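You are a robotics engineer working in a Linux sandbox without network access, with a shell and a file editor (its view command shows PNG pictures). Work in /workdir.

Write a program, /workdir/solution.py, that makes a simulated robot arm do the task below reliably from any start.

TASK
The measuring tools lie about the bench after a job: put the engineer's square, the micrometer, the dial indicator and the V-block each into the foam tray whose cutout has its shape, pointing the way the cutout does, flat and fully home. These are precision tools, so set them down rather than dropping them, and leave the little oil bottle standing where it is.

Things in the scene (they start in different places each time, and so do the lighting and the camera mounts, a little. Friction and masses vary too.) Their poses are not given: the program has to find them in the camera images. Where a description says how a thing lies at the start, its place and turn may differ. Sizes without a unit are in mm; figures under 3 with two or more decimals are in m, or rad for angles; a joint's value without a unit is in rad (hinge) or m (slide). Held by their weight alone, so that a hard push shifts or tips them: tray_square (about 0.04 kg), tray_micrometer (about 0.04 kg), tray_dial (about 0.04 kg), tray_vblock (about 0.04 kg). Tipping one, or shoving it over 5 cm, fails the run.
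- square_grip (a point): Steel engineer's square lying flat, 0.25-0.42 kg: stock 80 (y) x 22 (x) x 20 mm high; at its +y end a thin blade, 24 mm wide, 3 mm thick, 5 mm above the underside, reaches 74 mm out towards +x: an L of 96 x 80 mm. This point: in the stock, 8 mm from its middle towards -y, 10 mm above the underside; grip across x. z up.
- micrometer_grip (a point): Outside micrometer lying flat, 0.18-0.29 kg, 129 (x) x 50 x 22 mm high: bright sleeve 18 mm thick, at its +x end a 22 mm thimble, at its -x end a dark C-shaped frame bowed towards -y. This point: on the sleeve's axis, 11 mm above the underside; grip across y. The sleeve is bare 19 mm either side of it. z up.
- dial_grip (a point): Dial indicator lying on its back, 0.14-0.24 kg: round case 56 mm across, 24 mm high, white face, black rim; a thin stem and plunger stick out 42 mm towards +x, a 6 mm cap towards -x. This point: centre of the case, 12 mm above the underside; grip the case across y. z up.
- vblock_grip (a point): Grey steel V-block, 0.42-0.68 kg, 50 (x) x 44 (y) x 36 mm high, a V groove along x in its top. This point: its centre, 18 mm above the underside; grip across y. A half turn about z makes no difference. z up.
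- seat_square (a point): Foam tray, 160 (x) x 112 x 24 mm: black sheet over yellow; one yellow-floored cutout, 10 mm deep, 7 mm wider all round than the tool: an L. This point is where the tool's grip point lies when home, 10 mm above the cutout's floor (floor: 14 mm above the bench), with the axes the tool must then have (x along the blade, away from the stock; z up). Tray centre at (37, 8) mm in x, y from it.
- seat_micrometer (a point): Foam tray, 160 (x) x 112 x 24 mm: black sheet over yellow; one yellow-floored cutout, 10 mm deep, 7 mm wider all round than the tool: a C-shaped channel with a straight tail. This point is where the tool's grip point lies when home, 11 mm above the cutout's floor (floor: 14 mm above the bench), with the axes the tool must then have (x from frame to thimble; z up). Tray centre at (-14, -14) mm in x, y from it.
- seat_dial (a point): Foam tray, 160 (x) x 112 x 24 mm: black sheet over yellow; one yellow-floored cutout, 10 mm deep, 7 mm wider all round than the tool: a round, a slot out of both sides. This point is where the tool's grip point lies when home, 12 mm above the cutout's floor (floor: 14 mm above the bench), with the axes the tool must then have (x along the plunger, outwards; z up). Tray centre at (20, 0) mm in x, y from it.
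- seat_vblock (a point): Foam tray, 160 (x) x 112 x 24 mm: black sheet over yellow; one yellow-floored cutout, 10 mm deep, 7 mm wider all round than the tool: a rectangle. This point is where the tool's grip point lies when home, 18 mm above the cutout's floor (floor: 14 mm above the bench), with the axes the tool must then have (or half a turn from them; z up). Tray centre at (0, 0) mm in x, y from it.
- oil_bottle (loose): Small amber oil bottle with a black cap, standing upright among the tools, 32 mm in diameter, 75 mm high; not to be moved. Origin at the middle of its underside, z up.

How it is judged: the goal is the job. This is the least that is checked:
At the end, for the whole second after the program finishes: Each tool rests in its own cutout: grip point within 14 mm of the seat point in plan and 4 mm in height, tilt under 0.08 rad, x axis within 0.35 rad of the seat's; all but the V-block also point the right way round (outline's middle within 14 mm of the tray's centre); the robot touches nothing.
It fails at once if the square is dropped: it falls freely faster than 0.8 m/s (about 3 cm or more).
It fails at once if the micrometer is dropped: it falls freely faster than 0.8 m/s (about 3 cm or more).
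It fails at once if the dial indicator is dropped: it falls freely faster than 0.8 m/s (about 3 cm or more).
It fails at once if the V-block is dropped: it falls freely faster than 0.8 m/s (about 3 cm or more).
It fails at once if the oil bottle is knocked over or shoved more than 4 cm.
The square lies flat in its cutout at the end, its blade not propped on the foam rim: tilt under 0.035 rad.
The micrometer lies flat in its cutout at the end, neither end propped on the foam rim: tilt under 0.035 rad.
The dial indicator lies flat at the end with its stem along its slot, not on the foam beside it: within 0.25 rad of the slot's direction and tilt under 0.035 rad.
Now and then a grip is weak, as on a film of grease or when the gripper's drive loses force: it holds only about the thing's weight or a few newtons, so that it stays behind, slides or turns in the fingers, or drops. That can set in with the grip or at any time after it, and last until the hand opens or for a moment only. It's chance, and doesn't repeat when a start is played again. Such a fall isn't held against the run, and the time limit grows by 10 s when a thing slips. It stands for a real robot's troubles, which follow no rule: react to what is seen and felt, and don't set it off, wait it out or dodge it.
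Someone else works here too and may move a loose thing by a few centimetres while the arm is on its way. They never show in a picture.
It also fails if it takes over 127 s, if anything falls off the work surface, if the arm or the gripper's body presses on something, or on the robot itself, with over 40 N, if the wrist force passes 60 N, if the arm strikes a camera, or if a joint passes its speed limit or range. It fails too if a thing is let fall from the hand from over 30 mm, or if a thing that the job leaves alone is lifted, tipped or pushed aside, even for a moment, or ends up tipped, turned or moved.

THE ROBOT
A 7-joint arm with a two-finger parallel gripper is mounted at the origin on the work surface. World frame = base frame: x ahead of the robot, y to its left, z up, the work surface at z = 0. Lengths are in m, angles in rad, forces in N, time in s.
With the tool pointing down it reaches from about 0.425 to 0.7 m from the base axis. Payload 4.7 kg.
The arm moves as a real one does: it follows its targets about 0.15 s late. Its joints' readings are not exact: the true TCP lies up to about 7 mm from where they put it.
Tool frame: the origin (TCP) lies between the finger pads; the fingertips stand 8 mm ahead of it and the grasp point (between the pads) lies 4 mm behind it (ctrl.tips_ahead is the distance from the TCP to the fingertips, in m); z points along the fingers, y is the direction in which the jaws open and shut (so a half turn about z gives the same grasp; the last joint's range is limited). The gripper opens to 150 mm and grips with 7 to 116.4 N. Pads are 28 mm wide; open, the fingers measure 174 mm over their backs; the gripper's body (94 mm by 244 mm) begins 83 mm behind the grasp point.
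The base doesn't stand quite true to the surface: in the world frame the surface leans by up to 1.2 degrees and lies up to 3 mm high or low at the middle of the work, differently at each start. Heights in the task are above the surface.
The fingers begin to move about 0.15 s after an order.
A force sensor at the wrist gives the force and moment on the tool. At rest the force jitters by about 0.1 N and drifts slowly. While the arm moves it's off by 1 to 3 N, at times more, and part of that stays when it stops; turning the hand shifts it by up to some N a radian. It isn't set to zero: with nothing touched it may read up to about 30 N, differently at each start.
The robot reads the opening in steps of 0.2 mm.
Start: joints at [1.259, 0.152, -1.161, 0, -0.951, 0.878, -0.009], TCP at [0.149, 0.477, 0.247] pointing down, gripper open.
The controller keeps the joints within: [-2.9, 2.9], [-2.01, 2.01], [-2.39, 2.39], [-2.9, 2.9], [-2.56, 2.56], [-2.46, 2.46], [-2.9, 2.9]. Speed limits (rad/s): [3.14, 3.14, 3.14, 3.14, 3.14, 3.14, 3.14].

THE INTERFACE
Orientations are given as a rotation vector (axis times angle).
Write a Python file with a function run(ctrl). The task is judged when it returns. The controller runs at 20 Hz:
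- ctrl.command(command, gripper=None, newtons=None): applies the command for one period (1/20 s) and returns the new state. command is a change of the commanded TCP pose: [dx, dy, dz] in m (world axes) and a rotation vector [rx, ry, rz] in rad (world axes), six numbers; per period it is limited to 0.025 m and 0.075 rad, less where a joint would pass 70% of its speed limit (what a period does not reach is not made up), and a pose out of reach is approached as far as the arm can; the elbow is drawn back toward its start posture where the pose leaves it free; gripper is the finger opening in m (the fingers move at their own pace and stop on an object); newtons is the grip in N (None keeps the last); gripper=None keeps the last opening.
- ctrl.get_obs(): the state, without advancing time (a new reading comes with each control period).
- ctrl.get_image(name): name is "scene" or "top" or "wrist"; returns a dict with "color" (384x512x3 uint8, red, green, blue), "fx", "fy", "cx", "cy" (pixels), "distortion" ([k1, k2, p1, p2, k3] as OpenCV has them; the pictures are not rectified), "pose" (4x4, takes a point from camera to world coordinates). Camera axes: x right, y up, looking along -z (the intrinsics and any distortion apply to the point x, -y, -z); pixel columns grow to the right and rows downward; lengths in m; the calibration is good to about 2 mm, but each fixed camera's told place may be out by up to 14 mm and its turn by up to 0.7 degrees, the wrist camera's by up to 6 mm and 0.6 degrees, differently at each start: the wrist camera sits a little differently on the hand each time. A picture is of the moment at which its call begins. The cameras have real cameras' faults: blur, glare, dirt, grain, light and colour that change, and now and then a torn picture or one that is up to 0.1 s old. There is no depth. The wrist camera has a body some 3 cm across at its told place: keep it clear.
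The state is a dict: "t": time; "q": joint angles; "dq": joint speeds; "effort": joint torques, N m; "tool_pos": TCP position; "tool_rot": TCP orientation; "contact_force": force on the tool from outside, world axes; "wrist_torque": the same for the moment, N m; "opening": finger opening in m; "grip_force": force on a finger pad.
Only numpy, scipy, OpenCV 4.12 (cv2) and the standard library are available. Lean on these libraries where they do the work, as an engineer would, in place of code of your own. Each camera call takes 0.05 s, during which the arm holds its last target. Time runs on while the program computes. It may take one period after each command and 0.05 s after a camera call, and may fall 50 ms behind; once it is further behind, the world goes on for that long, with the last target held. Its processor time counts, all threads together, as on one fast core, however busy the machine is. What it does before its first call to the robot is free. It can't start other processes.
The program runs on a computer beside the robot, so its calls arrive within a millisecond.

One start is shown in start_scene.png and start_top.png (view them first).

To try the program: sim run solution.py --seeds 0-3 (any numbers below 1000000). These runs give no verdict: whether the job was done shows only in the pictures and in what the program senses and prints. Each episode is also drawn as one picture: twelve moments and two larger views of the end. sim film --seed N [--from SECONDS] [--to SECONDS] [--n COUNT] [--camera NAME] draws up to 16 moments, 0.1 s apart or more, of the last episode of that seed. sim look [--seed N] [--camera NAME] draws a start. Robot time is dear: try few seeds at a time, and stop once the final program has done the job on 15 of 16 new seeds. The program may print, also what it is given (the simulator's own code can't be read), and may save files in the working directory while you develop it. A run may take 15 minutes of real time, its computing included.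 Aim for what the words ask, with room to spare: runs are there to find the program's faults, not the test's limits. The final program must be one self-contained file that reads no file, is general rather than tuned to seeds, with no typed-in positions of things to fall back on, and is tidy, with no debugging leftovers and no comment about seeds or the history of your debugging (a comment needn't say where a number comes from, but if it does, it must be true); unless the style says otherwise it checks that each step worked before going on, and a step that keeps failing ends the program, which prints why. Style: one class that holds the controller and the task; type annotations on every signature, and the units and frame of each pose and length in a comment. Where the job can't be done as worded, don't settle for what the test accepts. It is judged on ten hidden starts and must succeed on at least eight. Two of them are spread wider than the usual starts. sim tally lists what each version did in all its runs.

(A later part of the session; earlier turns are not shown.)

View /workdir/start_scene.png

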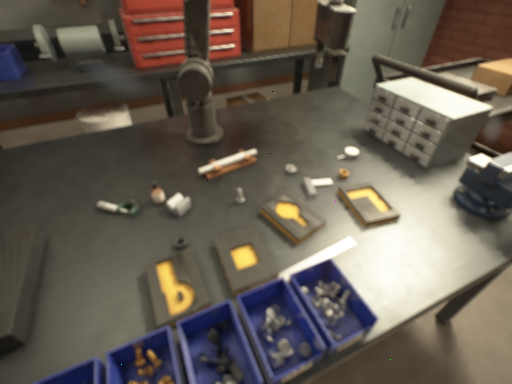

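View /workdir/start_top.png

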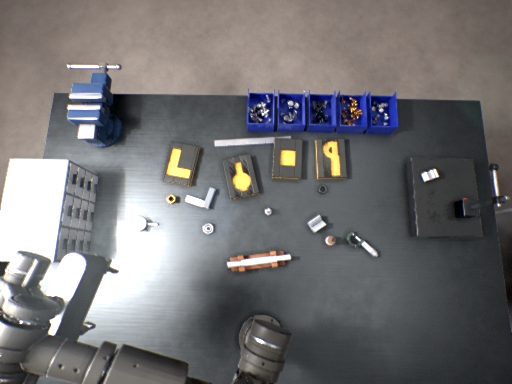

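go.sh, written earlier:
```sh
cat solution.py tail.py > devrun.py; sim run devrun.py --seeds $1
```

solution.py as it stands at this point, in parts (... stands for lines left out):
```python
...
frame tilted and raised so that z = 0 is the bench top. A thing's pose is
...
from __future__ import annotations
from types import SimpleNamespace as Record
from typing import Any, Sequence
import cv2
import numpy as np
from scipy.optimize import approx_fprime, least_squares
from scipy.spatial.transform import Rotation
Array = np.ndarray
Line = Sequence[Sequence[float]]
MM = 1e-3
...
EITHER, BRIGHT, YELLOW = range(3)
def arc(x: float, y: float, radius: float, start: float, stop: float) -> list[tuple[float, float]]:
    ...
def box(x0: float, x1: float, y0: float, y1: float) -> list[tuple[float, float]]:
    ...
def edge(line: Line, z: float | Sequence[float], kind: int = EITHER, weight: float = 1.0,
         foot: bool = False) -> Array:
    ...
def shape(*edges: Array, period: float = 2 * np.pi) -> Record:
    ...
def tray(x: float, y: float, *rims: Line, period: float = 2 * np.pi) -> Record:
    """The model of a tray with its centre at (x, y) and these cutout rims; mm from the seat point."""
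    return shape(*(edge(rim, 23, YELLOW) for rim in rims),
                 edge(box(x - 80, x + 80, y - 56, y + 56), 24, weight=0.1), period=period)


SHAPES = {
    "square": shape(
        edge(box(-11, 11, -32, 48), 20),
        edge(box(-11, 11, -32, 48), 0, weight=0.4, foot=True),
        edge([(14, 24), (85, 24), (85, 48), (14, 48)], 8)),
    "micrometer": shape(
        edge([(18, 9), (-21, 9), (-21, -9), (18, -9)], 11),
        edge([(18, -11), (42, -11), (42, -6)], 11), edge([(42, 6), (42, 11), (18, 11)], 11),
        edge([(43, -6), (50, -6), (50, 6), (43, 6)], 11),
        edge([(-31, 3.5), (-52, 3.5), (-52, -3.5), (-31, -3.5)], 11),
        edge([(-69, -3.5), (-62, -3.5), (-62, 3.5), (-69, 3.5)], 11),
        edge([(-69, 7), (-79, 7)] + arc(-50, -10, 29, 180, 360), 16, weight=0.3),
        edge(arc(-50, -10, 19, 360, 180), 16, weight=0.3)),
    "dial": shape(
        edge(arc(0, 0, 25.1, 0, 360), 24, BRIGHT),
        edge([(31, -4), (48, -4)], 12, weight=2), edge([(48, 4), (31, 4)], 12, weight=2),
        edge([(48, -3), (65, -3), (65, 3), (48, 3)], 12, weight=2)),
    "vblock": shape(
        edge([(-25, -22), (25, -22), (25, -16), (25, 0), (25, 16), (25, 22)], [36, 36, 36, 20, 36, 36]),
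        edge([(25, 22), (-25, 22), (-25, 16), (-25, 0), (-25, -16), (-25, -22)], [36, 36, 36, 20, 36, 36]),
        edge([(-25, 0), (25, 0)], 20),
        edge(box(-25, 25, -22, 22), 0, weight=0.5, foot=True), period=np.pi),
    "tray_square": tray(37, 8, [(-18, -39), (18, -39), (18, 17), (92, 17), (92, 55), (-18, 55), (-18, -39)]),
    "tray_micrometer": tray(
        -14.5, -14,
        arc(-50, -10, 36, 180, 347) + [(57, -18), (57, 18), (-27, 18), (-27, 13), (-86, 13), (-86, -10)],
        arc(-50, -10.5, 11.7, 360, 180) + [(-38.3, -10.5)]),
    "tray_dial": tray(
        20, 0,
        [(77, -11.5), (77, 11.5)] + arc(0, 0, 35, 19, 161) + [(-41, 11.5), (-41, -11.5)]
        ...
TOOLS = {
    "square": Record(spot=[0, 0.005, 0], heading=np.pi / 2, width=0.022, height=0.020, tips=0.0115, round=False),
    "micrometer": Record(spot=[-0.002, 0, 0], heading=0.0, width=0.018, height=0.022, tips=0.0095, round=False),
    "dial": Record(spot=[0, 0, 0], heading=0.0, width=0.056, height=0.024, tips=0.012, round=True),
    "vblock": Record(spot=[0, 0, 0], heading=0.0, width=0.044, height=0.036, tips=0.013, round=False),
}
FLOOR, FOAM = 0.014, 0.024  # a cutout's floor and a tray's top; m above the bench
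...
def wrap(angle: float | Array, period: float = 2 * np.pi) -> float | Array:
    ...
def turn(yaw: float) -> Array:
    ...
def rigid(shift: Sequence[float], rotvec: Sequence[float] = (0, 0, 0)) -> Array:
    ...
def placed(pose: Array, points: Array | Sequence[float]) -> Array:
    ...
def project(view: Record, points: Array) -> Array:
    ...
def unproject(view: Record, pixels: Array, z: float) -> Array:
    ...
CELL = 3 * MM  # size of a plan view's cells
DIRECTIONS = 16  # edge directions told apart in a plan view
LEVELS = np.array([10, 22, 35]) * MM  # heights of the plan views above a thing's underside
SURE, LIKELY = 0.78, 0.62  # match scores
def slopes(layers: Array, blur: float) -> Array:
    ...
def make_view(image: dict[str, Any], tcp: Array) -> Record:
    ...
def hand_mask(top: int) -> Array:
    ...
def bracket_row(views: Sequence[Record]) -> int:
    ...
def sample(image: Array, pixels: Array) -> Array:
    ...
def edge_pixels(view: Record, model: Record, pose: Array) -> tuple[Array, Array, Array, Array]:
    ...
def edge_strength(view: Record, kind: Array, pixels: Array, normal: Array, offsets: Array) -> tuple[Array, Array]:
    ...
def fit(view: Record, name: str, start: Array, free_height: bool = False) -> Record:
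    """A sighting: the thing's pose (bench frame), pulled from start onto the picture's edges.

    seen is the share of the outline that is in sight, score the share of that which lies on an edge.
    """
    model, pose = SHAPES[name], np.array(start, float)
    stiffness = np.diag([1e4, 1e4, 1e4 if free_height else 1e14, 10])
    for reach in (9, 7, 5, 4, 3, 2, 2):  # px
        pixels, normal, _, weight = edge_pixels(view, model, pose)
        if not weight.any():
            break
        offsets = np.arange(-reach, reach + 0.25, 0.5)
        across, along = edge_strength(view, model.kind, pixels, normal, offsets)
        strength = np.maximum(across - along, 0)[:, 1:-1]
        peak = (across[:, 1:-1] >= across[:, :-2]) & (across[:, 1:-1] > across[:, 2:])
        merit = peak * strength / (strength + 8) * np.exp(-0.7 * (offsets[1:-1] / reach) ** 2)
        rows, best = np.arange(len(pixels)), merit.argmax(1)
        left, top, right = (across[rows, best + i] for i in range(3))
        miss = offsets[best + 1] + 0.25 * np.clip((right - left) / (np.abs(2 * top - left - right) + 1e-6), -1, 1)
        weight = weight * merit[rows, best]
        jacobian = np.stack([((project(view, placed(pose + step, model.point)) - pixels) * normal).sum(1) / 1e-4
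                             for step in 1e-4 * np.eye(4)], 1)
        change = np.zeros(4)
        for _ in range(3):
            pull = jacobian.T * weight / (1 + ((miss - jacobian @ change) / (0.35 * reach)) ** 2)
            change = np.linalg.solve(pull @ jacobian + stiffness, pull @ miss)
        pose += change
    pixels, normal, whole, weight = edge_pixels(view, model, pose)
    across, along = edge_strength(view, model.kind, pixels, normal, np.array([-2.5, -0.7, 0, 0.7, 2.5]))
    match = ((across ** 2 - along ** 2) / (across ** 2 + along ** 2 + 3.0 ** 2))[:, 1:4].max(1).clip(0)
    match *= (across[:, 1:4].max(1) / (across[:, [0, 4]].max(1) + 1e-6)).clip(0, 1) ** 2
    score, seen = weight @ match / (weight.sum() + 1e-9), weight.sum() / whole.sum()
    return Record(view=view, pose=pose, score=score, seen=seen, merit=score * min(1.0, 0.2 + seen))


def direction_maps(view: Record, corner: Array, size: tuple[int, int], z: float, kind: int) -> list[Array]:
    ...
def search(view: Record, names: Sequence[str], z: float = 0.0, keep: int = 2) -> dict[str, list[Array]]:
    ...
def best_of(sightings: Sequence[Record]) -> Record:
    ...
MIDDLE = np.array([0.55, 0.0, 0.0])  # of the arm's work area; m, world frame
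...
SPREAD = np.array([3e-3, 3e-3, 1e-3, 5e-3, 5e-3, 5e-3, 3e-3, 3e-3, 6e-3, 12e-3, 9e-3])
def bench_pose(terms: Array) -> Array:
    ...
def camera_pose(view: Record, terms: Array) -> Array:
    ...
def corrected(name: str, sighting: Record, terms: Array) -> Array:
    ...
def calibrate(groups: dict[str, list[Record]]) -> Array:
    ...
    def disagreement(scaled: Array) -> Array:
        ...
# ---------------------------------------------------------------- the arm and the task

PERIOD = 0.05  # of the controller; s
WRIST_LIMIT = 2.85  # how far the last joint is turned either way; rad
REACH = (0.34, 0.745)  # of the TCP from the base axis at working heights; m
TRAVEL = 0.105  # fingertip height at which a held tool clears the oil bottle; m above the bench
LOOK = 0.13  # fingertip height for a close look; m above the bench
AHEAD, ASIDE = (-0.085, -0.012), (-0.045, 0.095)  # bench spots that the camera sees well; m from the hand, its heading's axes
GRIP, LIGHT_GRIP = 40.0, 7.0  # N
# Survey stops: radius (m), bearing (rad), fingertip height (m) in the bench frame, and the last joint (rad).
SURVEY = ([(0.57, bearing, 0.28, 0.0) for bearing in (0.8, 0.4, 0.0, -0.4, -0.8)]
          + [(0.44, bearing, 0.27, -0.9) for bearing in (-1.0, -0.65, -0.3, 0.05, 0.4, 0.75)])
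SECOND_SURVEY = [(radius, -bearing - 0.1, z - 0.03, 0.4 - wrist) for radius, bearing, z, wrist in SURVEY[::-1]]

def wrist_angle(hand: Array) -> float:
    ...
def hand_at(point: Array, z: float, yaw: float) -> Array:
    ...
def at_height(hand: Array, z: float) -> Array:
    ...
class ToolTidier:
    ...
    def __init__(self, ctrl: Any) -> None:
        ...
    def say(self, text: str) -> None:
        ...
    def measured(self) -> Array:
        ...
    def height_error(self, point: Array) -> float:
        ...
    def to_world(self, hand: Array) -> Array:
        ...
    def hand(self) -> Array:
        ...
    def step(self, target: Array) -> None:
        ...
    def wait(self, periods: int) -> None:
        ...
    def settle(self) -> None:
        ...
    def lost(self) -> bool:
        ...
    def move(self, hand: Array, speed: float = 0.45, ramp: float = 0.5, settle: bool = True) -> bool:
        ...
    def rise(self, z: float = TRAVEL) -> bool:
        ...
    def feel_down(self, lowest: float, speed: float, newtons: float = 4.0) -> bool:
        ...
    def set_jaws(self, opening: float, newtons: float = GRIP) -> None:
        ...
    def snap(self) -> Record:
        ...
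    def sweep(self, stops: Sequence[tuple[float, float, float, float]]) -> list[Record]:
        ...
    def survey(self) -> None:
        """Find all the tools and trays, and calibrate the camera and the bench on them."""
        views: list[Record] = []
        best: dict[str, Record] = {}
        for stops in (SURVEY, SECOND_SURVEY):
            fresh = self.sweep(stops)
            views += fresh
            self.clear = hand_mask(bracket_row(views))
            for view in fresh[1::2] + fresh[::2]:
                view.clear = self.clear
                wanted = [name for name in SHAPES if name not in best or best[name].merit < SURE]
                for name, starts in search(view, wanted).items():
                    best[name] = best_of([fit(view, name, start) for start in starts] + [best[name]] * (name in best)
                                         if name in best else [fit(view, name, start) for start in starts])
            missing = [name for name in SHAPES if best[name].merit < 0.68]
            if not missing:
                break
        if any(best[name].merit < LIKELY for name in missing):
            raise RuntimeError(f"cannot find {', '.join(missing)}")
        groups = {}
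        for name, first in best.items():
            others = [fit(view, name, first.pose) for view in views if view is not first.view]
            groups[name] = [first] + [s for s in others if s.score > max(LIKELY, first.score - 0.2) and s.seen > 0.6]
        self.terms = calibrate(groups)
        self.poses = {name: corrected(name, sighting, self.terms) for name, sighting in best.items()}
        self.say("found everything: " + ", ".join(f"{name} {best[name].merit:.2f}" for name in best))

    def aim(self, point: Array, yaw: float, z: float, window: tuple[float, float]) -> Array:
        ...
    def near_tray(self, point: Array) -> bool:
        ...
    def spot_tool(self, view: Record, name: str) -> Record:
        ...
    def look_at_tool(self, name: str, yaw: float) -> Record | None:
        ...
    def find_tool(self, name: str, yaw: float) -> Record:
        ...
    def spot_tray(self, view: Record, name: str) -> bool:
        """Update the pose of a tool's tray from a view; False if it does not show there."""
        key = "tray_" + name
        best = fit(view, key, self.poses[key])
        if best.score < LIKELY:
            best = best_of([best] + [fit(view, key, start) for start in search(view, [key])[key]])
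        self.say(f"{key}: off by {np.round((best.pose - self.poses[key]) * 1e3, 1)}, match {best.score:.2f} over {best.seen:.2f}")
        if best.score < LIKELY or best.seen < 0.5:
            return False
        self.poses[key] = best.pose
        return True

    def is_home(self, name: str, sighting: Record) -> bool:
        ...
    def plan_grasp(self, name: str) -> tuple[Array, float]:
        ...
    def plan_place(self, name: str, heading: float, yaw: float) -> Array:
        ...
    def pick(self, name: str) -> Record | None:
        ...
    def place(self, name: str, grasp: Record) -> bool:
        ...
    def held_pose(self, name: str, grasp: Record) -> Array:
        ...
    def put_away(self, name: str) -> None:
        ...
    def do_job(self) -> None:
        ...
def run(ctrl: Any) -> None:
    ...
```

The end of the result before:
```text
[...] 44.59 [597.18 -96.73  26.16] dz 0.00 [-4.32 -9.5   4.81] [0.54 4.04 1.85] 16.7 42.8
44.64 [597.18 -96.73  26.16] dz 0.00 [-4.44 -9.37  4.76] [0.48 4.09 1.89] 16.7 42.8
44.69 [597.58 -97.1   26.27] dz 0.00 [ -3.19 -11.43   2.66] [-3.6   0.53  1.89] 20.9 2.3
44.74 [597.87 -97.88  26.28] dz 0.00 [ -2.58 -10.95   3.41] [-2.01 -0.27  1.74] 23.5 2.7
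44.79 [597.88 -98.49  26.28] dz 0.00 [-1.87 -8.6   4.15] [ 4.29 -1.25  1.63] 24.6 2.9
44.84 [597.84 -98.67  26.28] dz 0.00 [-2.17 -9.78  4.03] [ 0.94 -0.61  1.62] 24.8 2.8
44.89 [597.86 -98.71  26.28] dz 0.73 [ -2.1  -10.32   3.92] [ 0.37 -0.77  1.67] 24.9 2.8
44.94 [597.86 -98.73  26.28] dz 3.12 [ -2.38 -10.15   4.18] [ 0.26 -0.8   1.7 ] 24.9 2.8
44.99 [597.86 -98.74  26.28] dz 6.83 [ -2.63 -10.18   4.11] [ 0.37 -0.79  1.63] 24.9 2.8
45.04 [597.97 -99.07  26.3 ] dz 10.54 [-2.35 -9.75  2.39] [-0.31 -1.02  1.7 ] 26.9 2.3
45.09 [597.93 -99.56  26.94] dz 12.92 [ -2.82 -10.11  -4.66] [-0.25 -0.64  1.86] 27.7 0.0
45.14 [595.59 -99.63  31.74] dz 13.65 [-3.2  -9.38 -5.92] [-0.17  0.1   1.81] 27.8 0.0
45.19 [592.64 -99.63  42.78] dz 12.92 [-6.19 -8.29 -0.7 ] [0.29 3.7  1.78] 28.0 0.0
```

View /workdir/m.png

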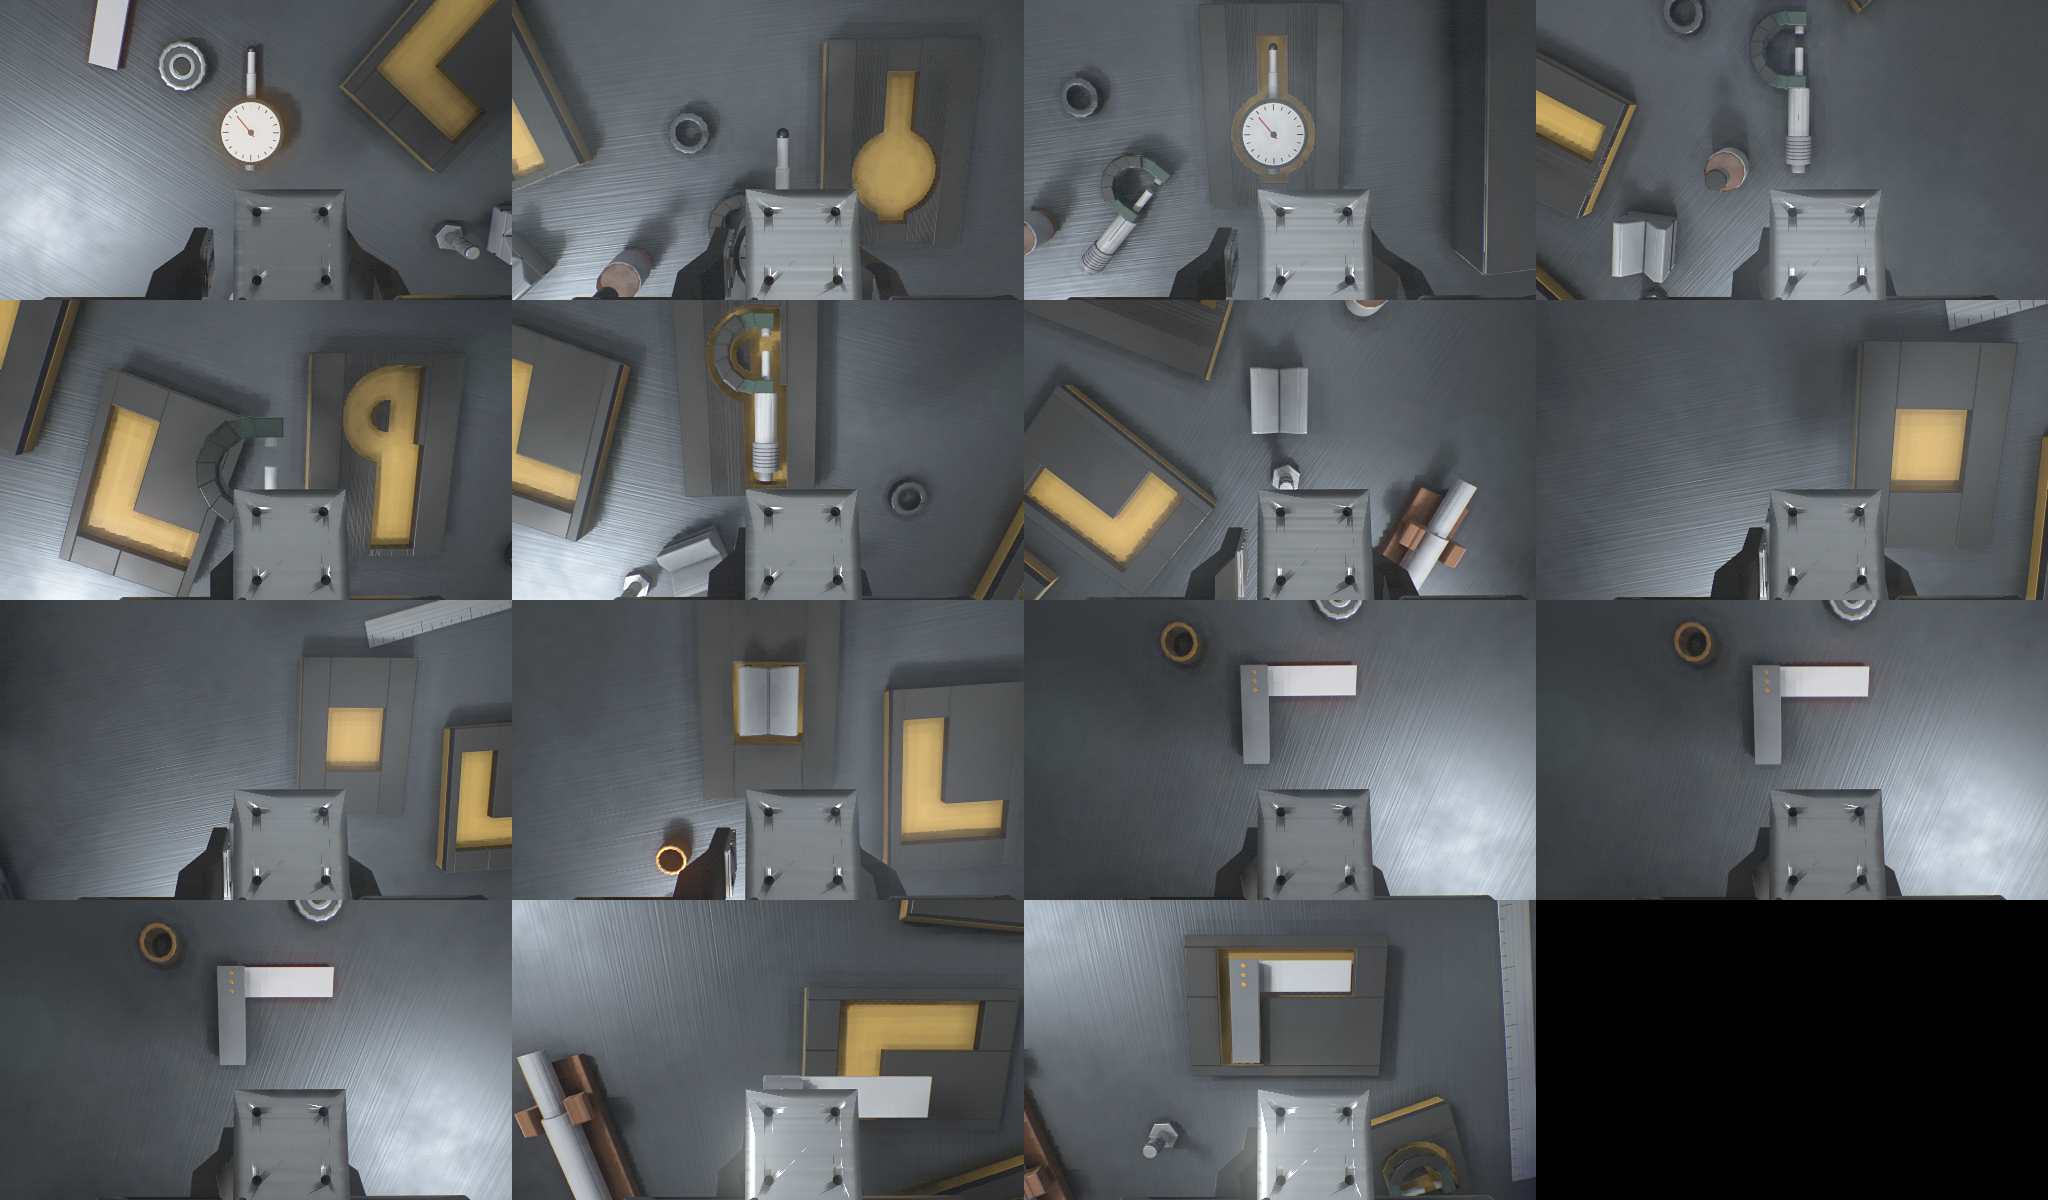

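```bash
cd /workdir; python3 - <<'E'
s=open('solution.py').read()
s=s.replace("25.1, 0, 360","24.6, 0, 360").replace("(-0.045, 0.095)","(-0.05, -0.105)")
s=s.replace("""        self.terms = calibrate(groups)
""","""        self.terms = calibrate(groups)
        # The arm has stood for a while, so it is now where it is commanded to be.
        self.wait(10)
        self.target = self.measured()
""")
s=s.replace("along ** 2 + 3.0 ** 2))","along ** 2 + faint[:, None] ** 2))").replace("    match = ((across","    faint = np.where(model.kind == YELLOW, 2.0, 3.0)\n    match = ((across")
s=s.replace("if best.score < LIKELY or best.seen < 0.5:","if best.score < 0.55 or best.seen < 0.5:")
s=s.replace("""                    best[name] = best_of([fit(view, name, start) for start in starts] + [best[name]] * (name in best)
                                         if name in best else [fit(view, name, start) for start in starts])
""","""                    sightings = [fit(view, name, start) for start in starts]
                    best[name] = best_of(sightings + [best.get(name, sightings[0])])
""")
open('solution.py','w').write(s)
E
bash go.sh 2-5
```

```text
seed 2: ran (99.59 s, 2.24 s of it while the program computed)
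  peaks (forces smoothed over 0.04 s; joint_speed as a share of its limit): {'wrist_N': 21.46, 'joint_speed': 0.57}; upsets: ['square was moved 19 mm at 60.0 s']
  printed:
    key 610138
      35.2 s  found everything: square 0.93, micrometer 0.86, dial 0.96, vblock 0.95, tray_square 0.72, tray_micrometer 0.82, tray_dial 0.89, tray_vblock 0.89
      36.9 s  dial: seen at [ 0.2984 -0.3226 -0.0027 -0.238 ], match 0.96 over 1.00
      40.4 s  dial: touch at 0.0, base 0.0, off [ 0. -1.  1.]
      41.5 s  dial: tips 12.1, opening 55.1, grip 40
      45.7 s  tray_dial: off by [-1.   0.8 -0.   4.6], match 0.74 over 0.99
      48.9 s  dial: contact 2.9, off [ 0.1 -0.2  0.2], opening 55.1
      50.9 s  dial: seen at [0.6545 0.2167 0.0149 0.1008], match 0.96 over 1.00
      50.9 s  tray_dial: off by [-0.  -0.4  0.  -2.7], match 0.76 over 0.94
      50.9 s  dial: up to 0.7 mm off its seat, 0.9 mm above the floor; [0.5 0.5] 0.004
      52.4 s  micrometer: seen at [ 0.4593  0.0648  0.0054 -0.2235], match 0.87 over 1.00
      55.5 s  micrometer: touch at 1.7, base 0.0, off [ 0.6 -0.7  1.2]
      56.6 s  micrometer: tips 9.6, opening 16.9, grip 40
      61.2 s  tray_micrometer: off by [ 0.7 -0.4 -0.   9.2], match 0.72 over 0.98
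      64.7 s  micrometer: contact -0.0, off [ 0.2 -0.4 -4. ], opening 16.9
      66.7 s  micrometer: seen at [0.4677 0.2133 0.0189 3.2929], match 0.84 over 1.00
      66.7 s  tray_micrometer: off by [ 2.2 -3.9  0.  11.1], match 0.68 over 0.93
      66.7 s  micrometer: up to 0.8 mm off its seat, 4.9 mm above the floor; [0.7 0.1] -0.005
      68.7 s  square: seen at [0.4669 0.3817 0.0002 3.1374], match 0.88 over 1.00
      71.8 s  square: touch at -1.0, base 0.0, off [ 0.5 -0.3 -0.9]
      72.9 s  square: tips 11.5, opening 21.7, grip 40
      77.7 s  tray_square: off by [-0.9  1.7 -0.  -2.3], match 0.73 over 0.99
      81.0 s  square: contact -0.1, off [-0.1 -0.7 -0.2], opening 21.7
      83.1 s  square: seen at [ 0.5161 -0.3328  0.0144 -0.1523], match 0.90 over 1.00
      83.1 s  tray_square: off by [   0.5   -0.1    0.  6278.8], match 0.55 over 1.00
      83.1 s  square: up to 0.8 mm off its seat, 0.4 mm above the floor; [ 0.  -0.8] 0.001
      85.3 s  vblock: seen at [ 0.5696 -0.2018 -0.0003  0.2159], match 0.97 over 1.00
      89.1 s  vblock: touch at 0.4, base 0.0, off [ 0.3 -1.1  0.2]
      90.2 s  vblock: tips 13.0, opening 43.9, grip 40
      92.5 s  tray_vblock: off by [-0.5  0.6 -0.   8.3], match 0.73 over 0.98
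      95.9 s  vblock: contact 0.3, off [ 0.9 -0.2 -5.1], opening 43.9
      98.2 s  vblock: seen at [ 0.5987 -0.0338  0.0146  0.1931], match 0.94 over 1.00
      98.2 s  tray_vblock: off by [ 0.4 -0.7  0.  -2. ], match 0.70 over 0.92
      98.2 s  vblock: up to 0.8 mm off its seat, 0.6 mm above the floor; [0.5 0.7] -0.003
      98.2 s  all four tools are home
    terms [-2.2 -2.9 -0.2  2.7  0.2 -6.3 -0.5 -3.9 -6.1 12.   5.7] touch [[298.4, -322.6, 0.0], [457.3, 65.2, 1.7], [466.9, 376.7, 1.7], [569.6, -201.8, 1.6]]
seed 3: ran (81.42 s, 0.97 s of it while the program computed)
  peaks (forces smoothed over 0.04 s; joint_speed as a share of its limit): {'wrist_N': 20.02, 'joint_speed': 0.57}; upsets: ['square was moved 25 mm at 3.4 s']
  printed:
    key 619379
      17.1 s  found everything: square 0.92, micrometer 0.88, dial 0.95, vblock 0.84, tray_square 0.92, tray_micrometer 0.90, tray_dial 0.90, tray_vblock 0.93
      18.8 s  vblock: seen at [ 0.2831  0.3295 -0.0031  0.6258], match 0.98 over 1.00
      23.1 s  vblock: touch at -5.3, base 0.0, off [-0.3 -0.   0.6]
      24.2 s  vblock: tips 12.7, opening 43.9, grip 40
      27.6 s  tray_vblock: off by [-0.7 -0.3 -0.   5.6], match 0.92 over 0.98
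      30.9 s  vblock: contact 1.8, off [ 0.2 -0.2  0.2], opening 43.9
      33.2 s  vblock: seen at [ 0.6442  0.179   0.0166 -0.1913], match 0.98 over 1.00
      33.2 s  tray_vblock: off by [ 0.1 -0.3  0.   0.4], match 0.91 over 0.92
      33.2 s  vblock: up to 1.9 mm off its seat, 2.6 mm above the floor; [-0.2  1.7] 0.005
      34.9 s  square: seen at [ 0.4841  0.2404 -0.0011  2.5242], match 0.94 over 1.00
      38.0 s  square: touch at 0.8, base 0.0, off [ 0.3  0.  -1.8]
      39.1 s  square: tips 11.1, opening 21.7, grip 40
      43.3 s  tray_square: off by [-2.1  1.5 -0.  -0.5], match 0.92 over 0.98
      46.5 s  square: contact 0.7, off [ 0.   0.  -0.5], opening 21.7
      48.8 s  square: seen at [ 0.5448  0.3384  0.0159 -0.106 ], match 0.96 over 1.00
      48.8 s  tray_square: off by [ 0.2  0.3 -0.  -0.1], match 0.90 over 1.00
      48.8 s  square: up to 2.1 mm off its seat, 1.9 mm above the floor; [-1.7  0.2] -0.007
      50.9 s  dial: seen at [ 0.4133 -0.1113 -0.0022  1.1987], match 0.96 over 1.00
      54.2 s  dial: touch at -1.5, base 0.0, off [ 0.1 -0.2 -1.6]
      55.3 s  dial: tips 11.6, opening 55.1, grip 40
      58.2 s  tray_dial: off by [ 0.4  2.7 -0.  -1.7], match 0.84 over 0.98
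      61.6 s  dial: contact -0.3, off [-0.1 -0.3 -0.4], opening 55.1
      63.7 s  dial: seen at [ 0.5465 -0.2409  0.0126  0.1459], match 0.97 over 1.00
      63.7 s  tray_dial: off by [ 0.5 -0.2 -0.   1.5], match 0.91 over 0.94
      63.7 s  dial: up to 1.5 mm off its seat, -1.4 mm above the floor; [-0.1  1.3] 0.005
      67.1 s  micrometer: seen at [ 0.4306 -0.4545  0.0011 -3.0003], match 0.88 over 1.00
      70.3 s  micrometer: touch at -1.6, base 0.0, off [-0.2 -0.4 -0.7]
      71.5 s  micrometer: tips 9.1, opening 17.1, grip 40
      74.8 s  tray_micrometer: off by [-0.1 -0.3 -0.   1. ], match 0.89 over 0.98
      78.0 s  micrometer: contact 1.2, off [ 0.7 -0.  -3.9], opening 17.1
      80.1 s  micrometer: seen at [ 0.5506 -0.0594  0.0201  3.0553], match 0.91 over 0.92
      80.1 s  tray_micrometer: off by [ 0.5  0.6 -0.   4.3], match 0.83 over 0.75
      80.1 s  micrometer: up to 0.9 mm off its seat, 6.1 mm above the floor; [-0.8  0.4] -0.004
      80.1 s  all four tools are home
    terms [ 0.7  1.1 -0.   3.2  3.  -0.7 -0.4 -1.6 -1.2  4.5 -6.7] touch [[283.1, 329.5, -5.3], [481.2, 236.3, -3.6], [413.3, -111.3, -4.4], [432.6, -454.2, -5.7]]
seed 4: ran (81.21 s, 1.26 s of it while the program computed)
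  peaks (forces smoothed over 0.04 s; joint_speed as a share of its limit): {'wrist_N': 17.88, 'joint_speed': 0.57}
  printed:
    key 000478
      16.8 s  found everything: square 0.94, micrometer 0.83, dial 0.95, vblock 0.97, tray_square 0.72, tray_micrometer 0.85, tray_dial 0.86, tray_vblock 0.89
      19.4 s  micrometer: seen at [ 0.4191  0.3701 -0.0028  2.5499], match 0.87 over 0.93
      22.8 s  micrometer: touch at -0.4, base 0.0, off [0.7 0.2 0.1]
      23.9 s  micrometer: tips 9.7, opening 16.9, grip 40
      27.8 s  tray_micrometer: off by [ 0.1 -0.1 -0.  -2.6], match 0.81 over 0.98
      30.9 s  micrometer: contact 3.0, off [ 0.3  0.2 -7.5], opening 16.9
      33.0 s  micrometer: seen at [ 0.6149 -0.0137  0.0171  2.9711], match 0.84 over 0.88
      33.0 s  tray_micrometer: off by [-0.5 -2.2 -0.   7. ], match 0.91 over 0.73
      33.0 s  micrometer: up to 0.7 mm off its seat, 3.1 mm above the floor; [-0.7  0.2] -0.000
      34.6 s  dial: seen at [ 0.4612 -0.0076 -0.0024  0.9035], match 0.95 over 1.00
      37.6 s  dial: touch at 2.0, base 0.0, off [ 1.   0.4 -2.2]
      38.8 s  dial: tips 12.1, opening 55.1, grip 40
      43.0 s  tray_dial: off by [ 1.3 -2.1 -0.   4.2], match 0.87 over 0.98
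      46.4 s  dial: contact -1.2, off [-0.2  0.4  0.6], opening 55.1
      48.3 s  dial: seen at [ 0.5146 -0.4215  0.0123  0.2381], match 0.95 over 1.00
      48.3 s  tray_dial: off by [-0.4  0.8 -0.  -7. ], match 0.91 over 0.86
      48.3 s  dial: up to 1.6 mm off its seat, -1.7 mm above the floor; [-0.1 -1.3] 0.008
      49.8 s  vblock: seen at [ 0.4452 -0.2944 -0.0025  2.5157], match 0.98 over 1.00
      53.7 s  vblock: touch at -1.1, base 0.0, off [ 1.  -0.   1.1]
      54.8 s  vblock: tips 13.1, opening 43.9, grip 40
      58.4 s  tray_vblock: off by [ 0.9 -1.1 -0.   1.5], match 0.83 over 0.98
      61.6 s  vblock: contact 1.1, off [0.2 0.3 0.2], opening 43.9
      63.7 s  vblock: seen at [0.6085 0.1799 0.0144 3.2219], match 0.99 over 1.00
      63.7 s  tray_vblock: off by [-0.2  0.5 -0.  -3.3], match 0.91 over 0.92
      63.7 s  vblock: up to 1.5 mm off its seat, 0.4 mm above the floor; [ 0.6 -1.3] 0.007
      65.4 s  square: seen at [ 0.5905 -0.1996 -0.0011  0.9409], match 0.96 over 1.00
      68.7 s  square: touch at 0.7, base 0.0, off [0.6 0.  1.3]
      69.9 s  square: tips 11.7, opening 21.7, grip 40
      74.3 s  tray_square: off by [-2.2  3.5 -0.  -3. ], match 0.83 over 0.99
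      77.7 s  square: contact 0.1, off [ 0.3 -0.  -0.1], opening 21.7
      79.8 s  square: seen at [0.6152 0.3605 0.0129 0.0513], match 0.91 over 1.00
      79.8 s  tray_square: off by [ 0.7  0.2 -0.   0.2], match 0.89 over 0.97
      79.8 s  square: up to 1.8 mm off its seat, -1.1 mm above the floor; [-1.6 -0.9] -0.004
      79.8 s  all four tools are home
    terms [ 0.7  2.6 -0.   3.7  0.8  4.6  0.  -1.7 -3.3 -0.8 23.3] touch [[420.8, 369.0, -0.4], [461.2, -7.6, 1.7], [445.2, -294.4, 1.9], [586.5, -196.7, 2.7]]
seed 5: ran (84.48 s, 1.12 s of it while the program computed)
  peaks (forces smoothed over 0.04 s; joint_speed as a share of its limit): {'wrist_N': 21.28, 'joint_speed': 0.57}
  printed:
    key 804895
      17.1 s  found everything: square 0.90, micrometer 0.89, dial 0.95, vblock 0.83, tray_square 0.74, tray_micrometer 0.90, tray_dial 0.91, tray_vblock 0.91
      19.0 s  micrometer: seen at [ 0.4071  0.4564 -0.0034 -0.1014], match 0.85 over 0.88
      22.4 s  micrometer: touch at -1.9, base 0.0, off [ 0.7 -0.4 -0.4]
      24.5 s  micrometer: tips 10.4, opening 16.4, grip 40
      29.3 s  tray_micrometer: off by [-0.8 -1.6 -0.   2.8], match 0.87 over 0.96
      32.7 s  micrometer: contact 0.3, off [ 0.3 -0.4 -0.8], opening 16.6
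      34.8 s  micrometer: seen at [0.52   0.175  0.0182 2.9455], match 0.90 over 0.81
      34.8 s  tray_micrometer: off by [-0.  -2.2 -0.   9.4], match 0.85 over 0.68
      34.8 s  micrometer: up to 2.7 mm off its seat, 4.2 mm above the floor; [0.3 2.2] 0.007
      36.2 s  vblock: seen at [ 0.4494  0.0954 -0.0027  0.0531], match 0.97 over 1.00
      40.1 s  vblock: touch at -0.1, base 0.0, off [ 0.9 -0.5 -1.3]
      41.1 s  vblock: tips 13.6, opening 43.9, grip 40
      44.2 s  tray_vblock: off by [-0.2 -0.4 -0.  -3. ], match 0.87 over 0.98
      47.6 s  vblock: contact 0.5, off [ 0.5 -0.5 -0.2], opening 43.9
      49.7 s  vblock: seen at [ 0.6337 -0.002   0.0146 -0.2417], match 0.98 over 1.00
      49.7 s  tray_vblock: off by [-0.3  0.2  0.  -1.9], match 0.92 over 0.91
      49.7 s  vblock: up to 2.9 mm off its seat, 0.6 mm above the floor; [-0.6  2.7] 0.005
      51.4 s  square: seen at [ 0.4175 -0.035  -0.002  -0.5362], match 0.96 over 1.00
      54.5 s  square: touch at -0.4, base 0.0, off [ 0.8 -0.7 -1.5]
      55.5 s  square: tips 12.1, opening 21.7, grip 40
      59.0 s  tray_square: off by [  3.7   1.5  -0.  -23.4], match 0.84 over 0.97
      62.5 s  square: contact -0.6, off [ 0.4 -0.6 -0.7], opening 21.7
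      64.8 s  square: seen at [ 0.4891 -0.2021  0.0138 -0.2093], match 0.95 over 0.93
      64.8 s  tray_square: off by [-1.5 -0.1 -0.   0.2], match 0.86 over 0.90
      64.8 s  square: up to 4.0 mm off its seat, -0.2 mm above the floor; [3.7 0. ] 0.007
      66.6 s  dial: seen at [ 0.3248 -0.3295 -0.0049 -2.2963], match 0.94 over 1.00
      70.1 s  dial: touch at -2.0, base 0.0, off [ 0.6 -0.8 -0.3]
      71.2 s  dial: tips 12.6, opening 55.1, grip 40
      76.3 s  tray_dial: off by [ 1.5  3.  -0.  -5.3], match 0.74 over 0.98
      80.5 s  dial: contact -0.4, off [ 0.2 -0.4 -0.9], opening 55.1
      83.1 s  dial: seen at [0.5492 0.3636 0.0111 0.1988], match 0.97 over 1.00
      83.1 s  tray_dial: off by [-0.4  1.6 -0.   4. ], match 0.87 over 0.94
      83.1 s  dial: up to 1.5 mm off its seat, -2.9 mm above the floor; [ 1.5 -0.3] -0.000
      83.1 s  all four tools are home
    terms [-0.1  5.3 -0.   1.4  0.1 -5.  -0.5 -0.6 -3.6 15.4 10.4] touch [[405.1, 456.6, -1.9], [449.4, 95.4, -1.4], [420.0, -30.7, -1.7], [324.8, -329.5, -3.4]]
seed 2 drawn, picture: /workdir/pics/film_17_2.png
seed 3 drawn, picture: /workdir/pics/film_17_3.png
seed 4 drawn, picture: /workdir/pics/film_17_4.png
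seed 5 drawn, picture: /workdir/pics/film_17_5.png
4 run
```

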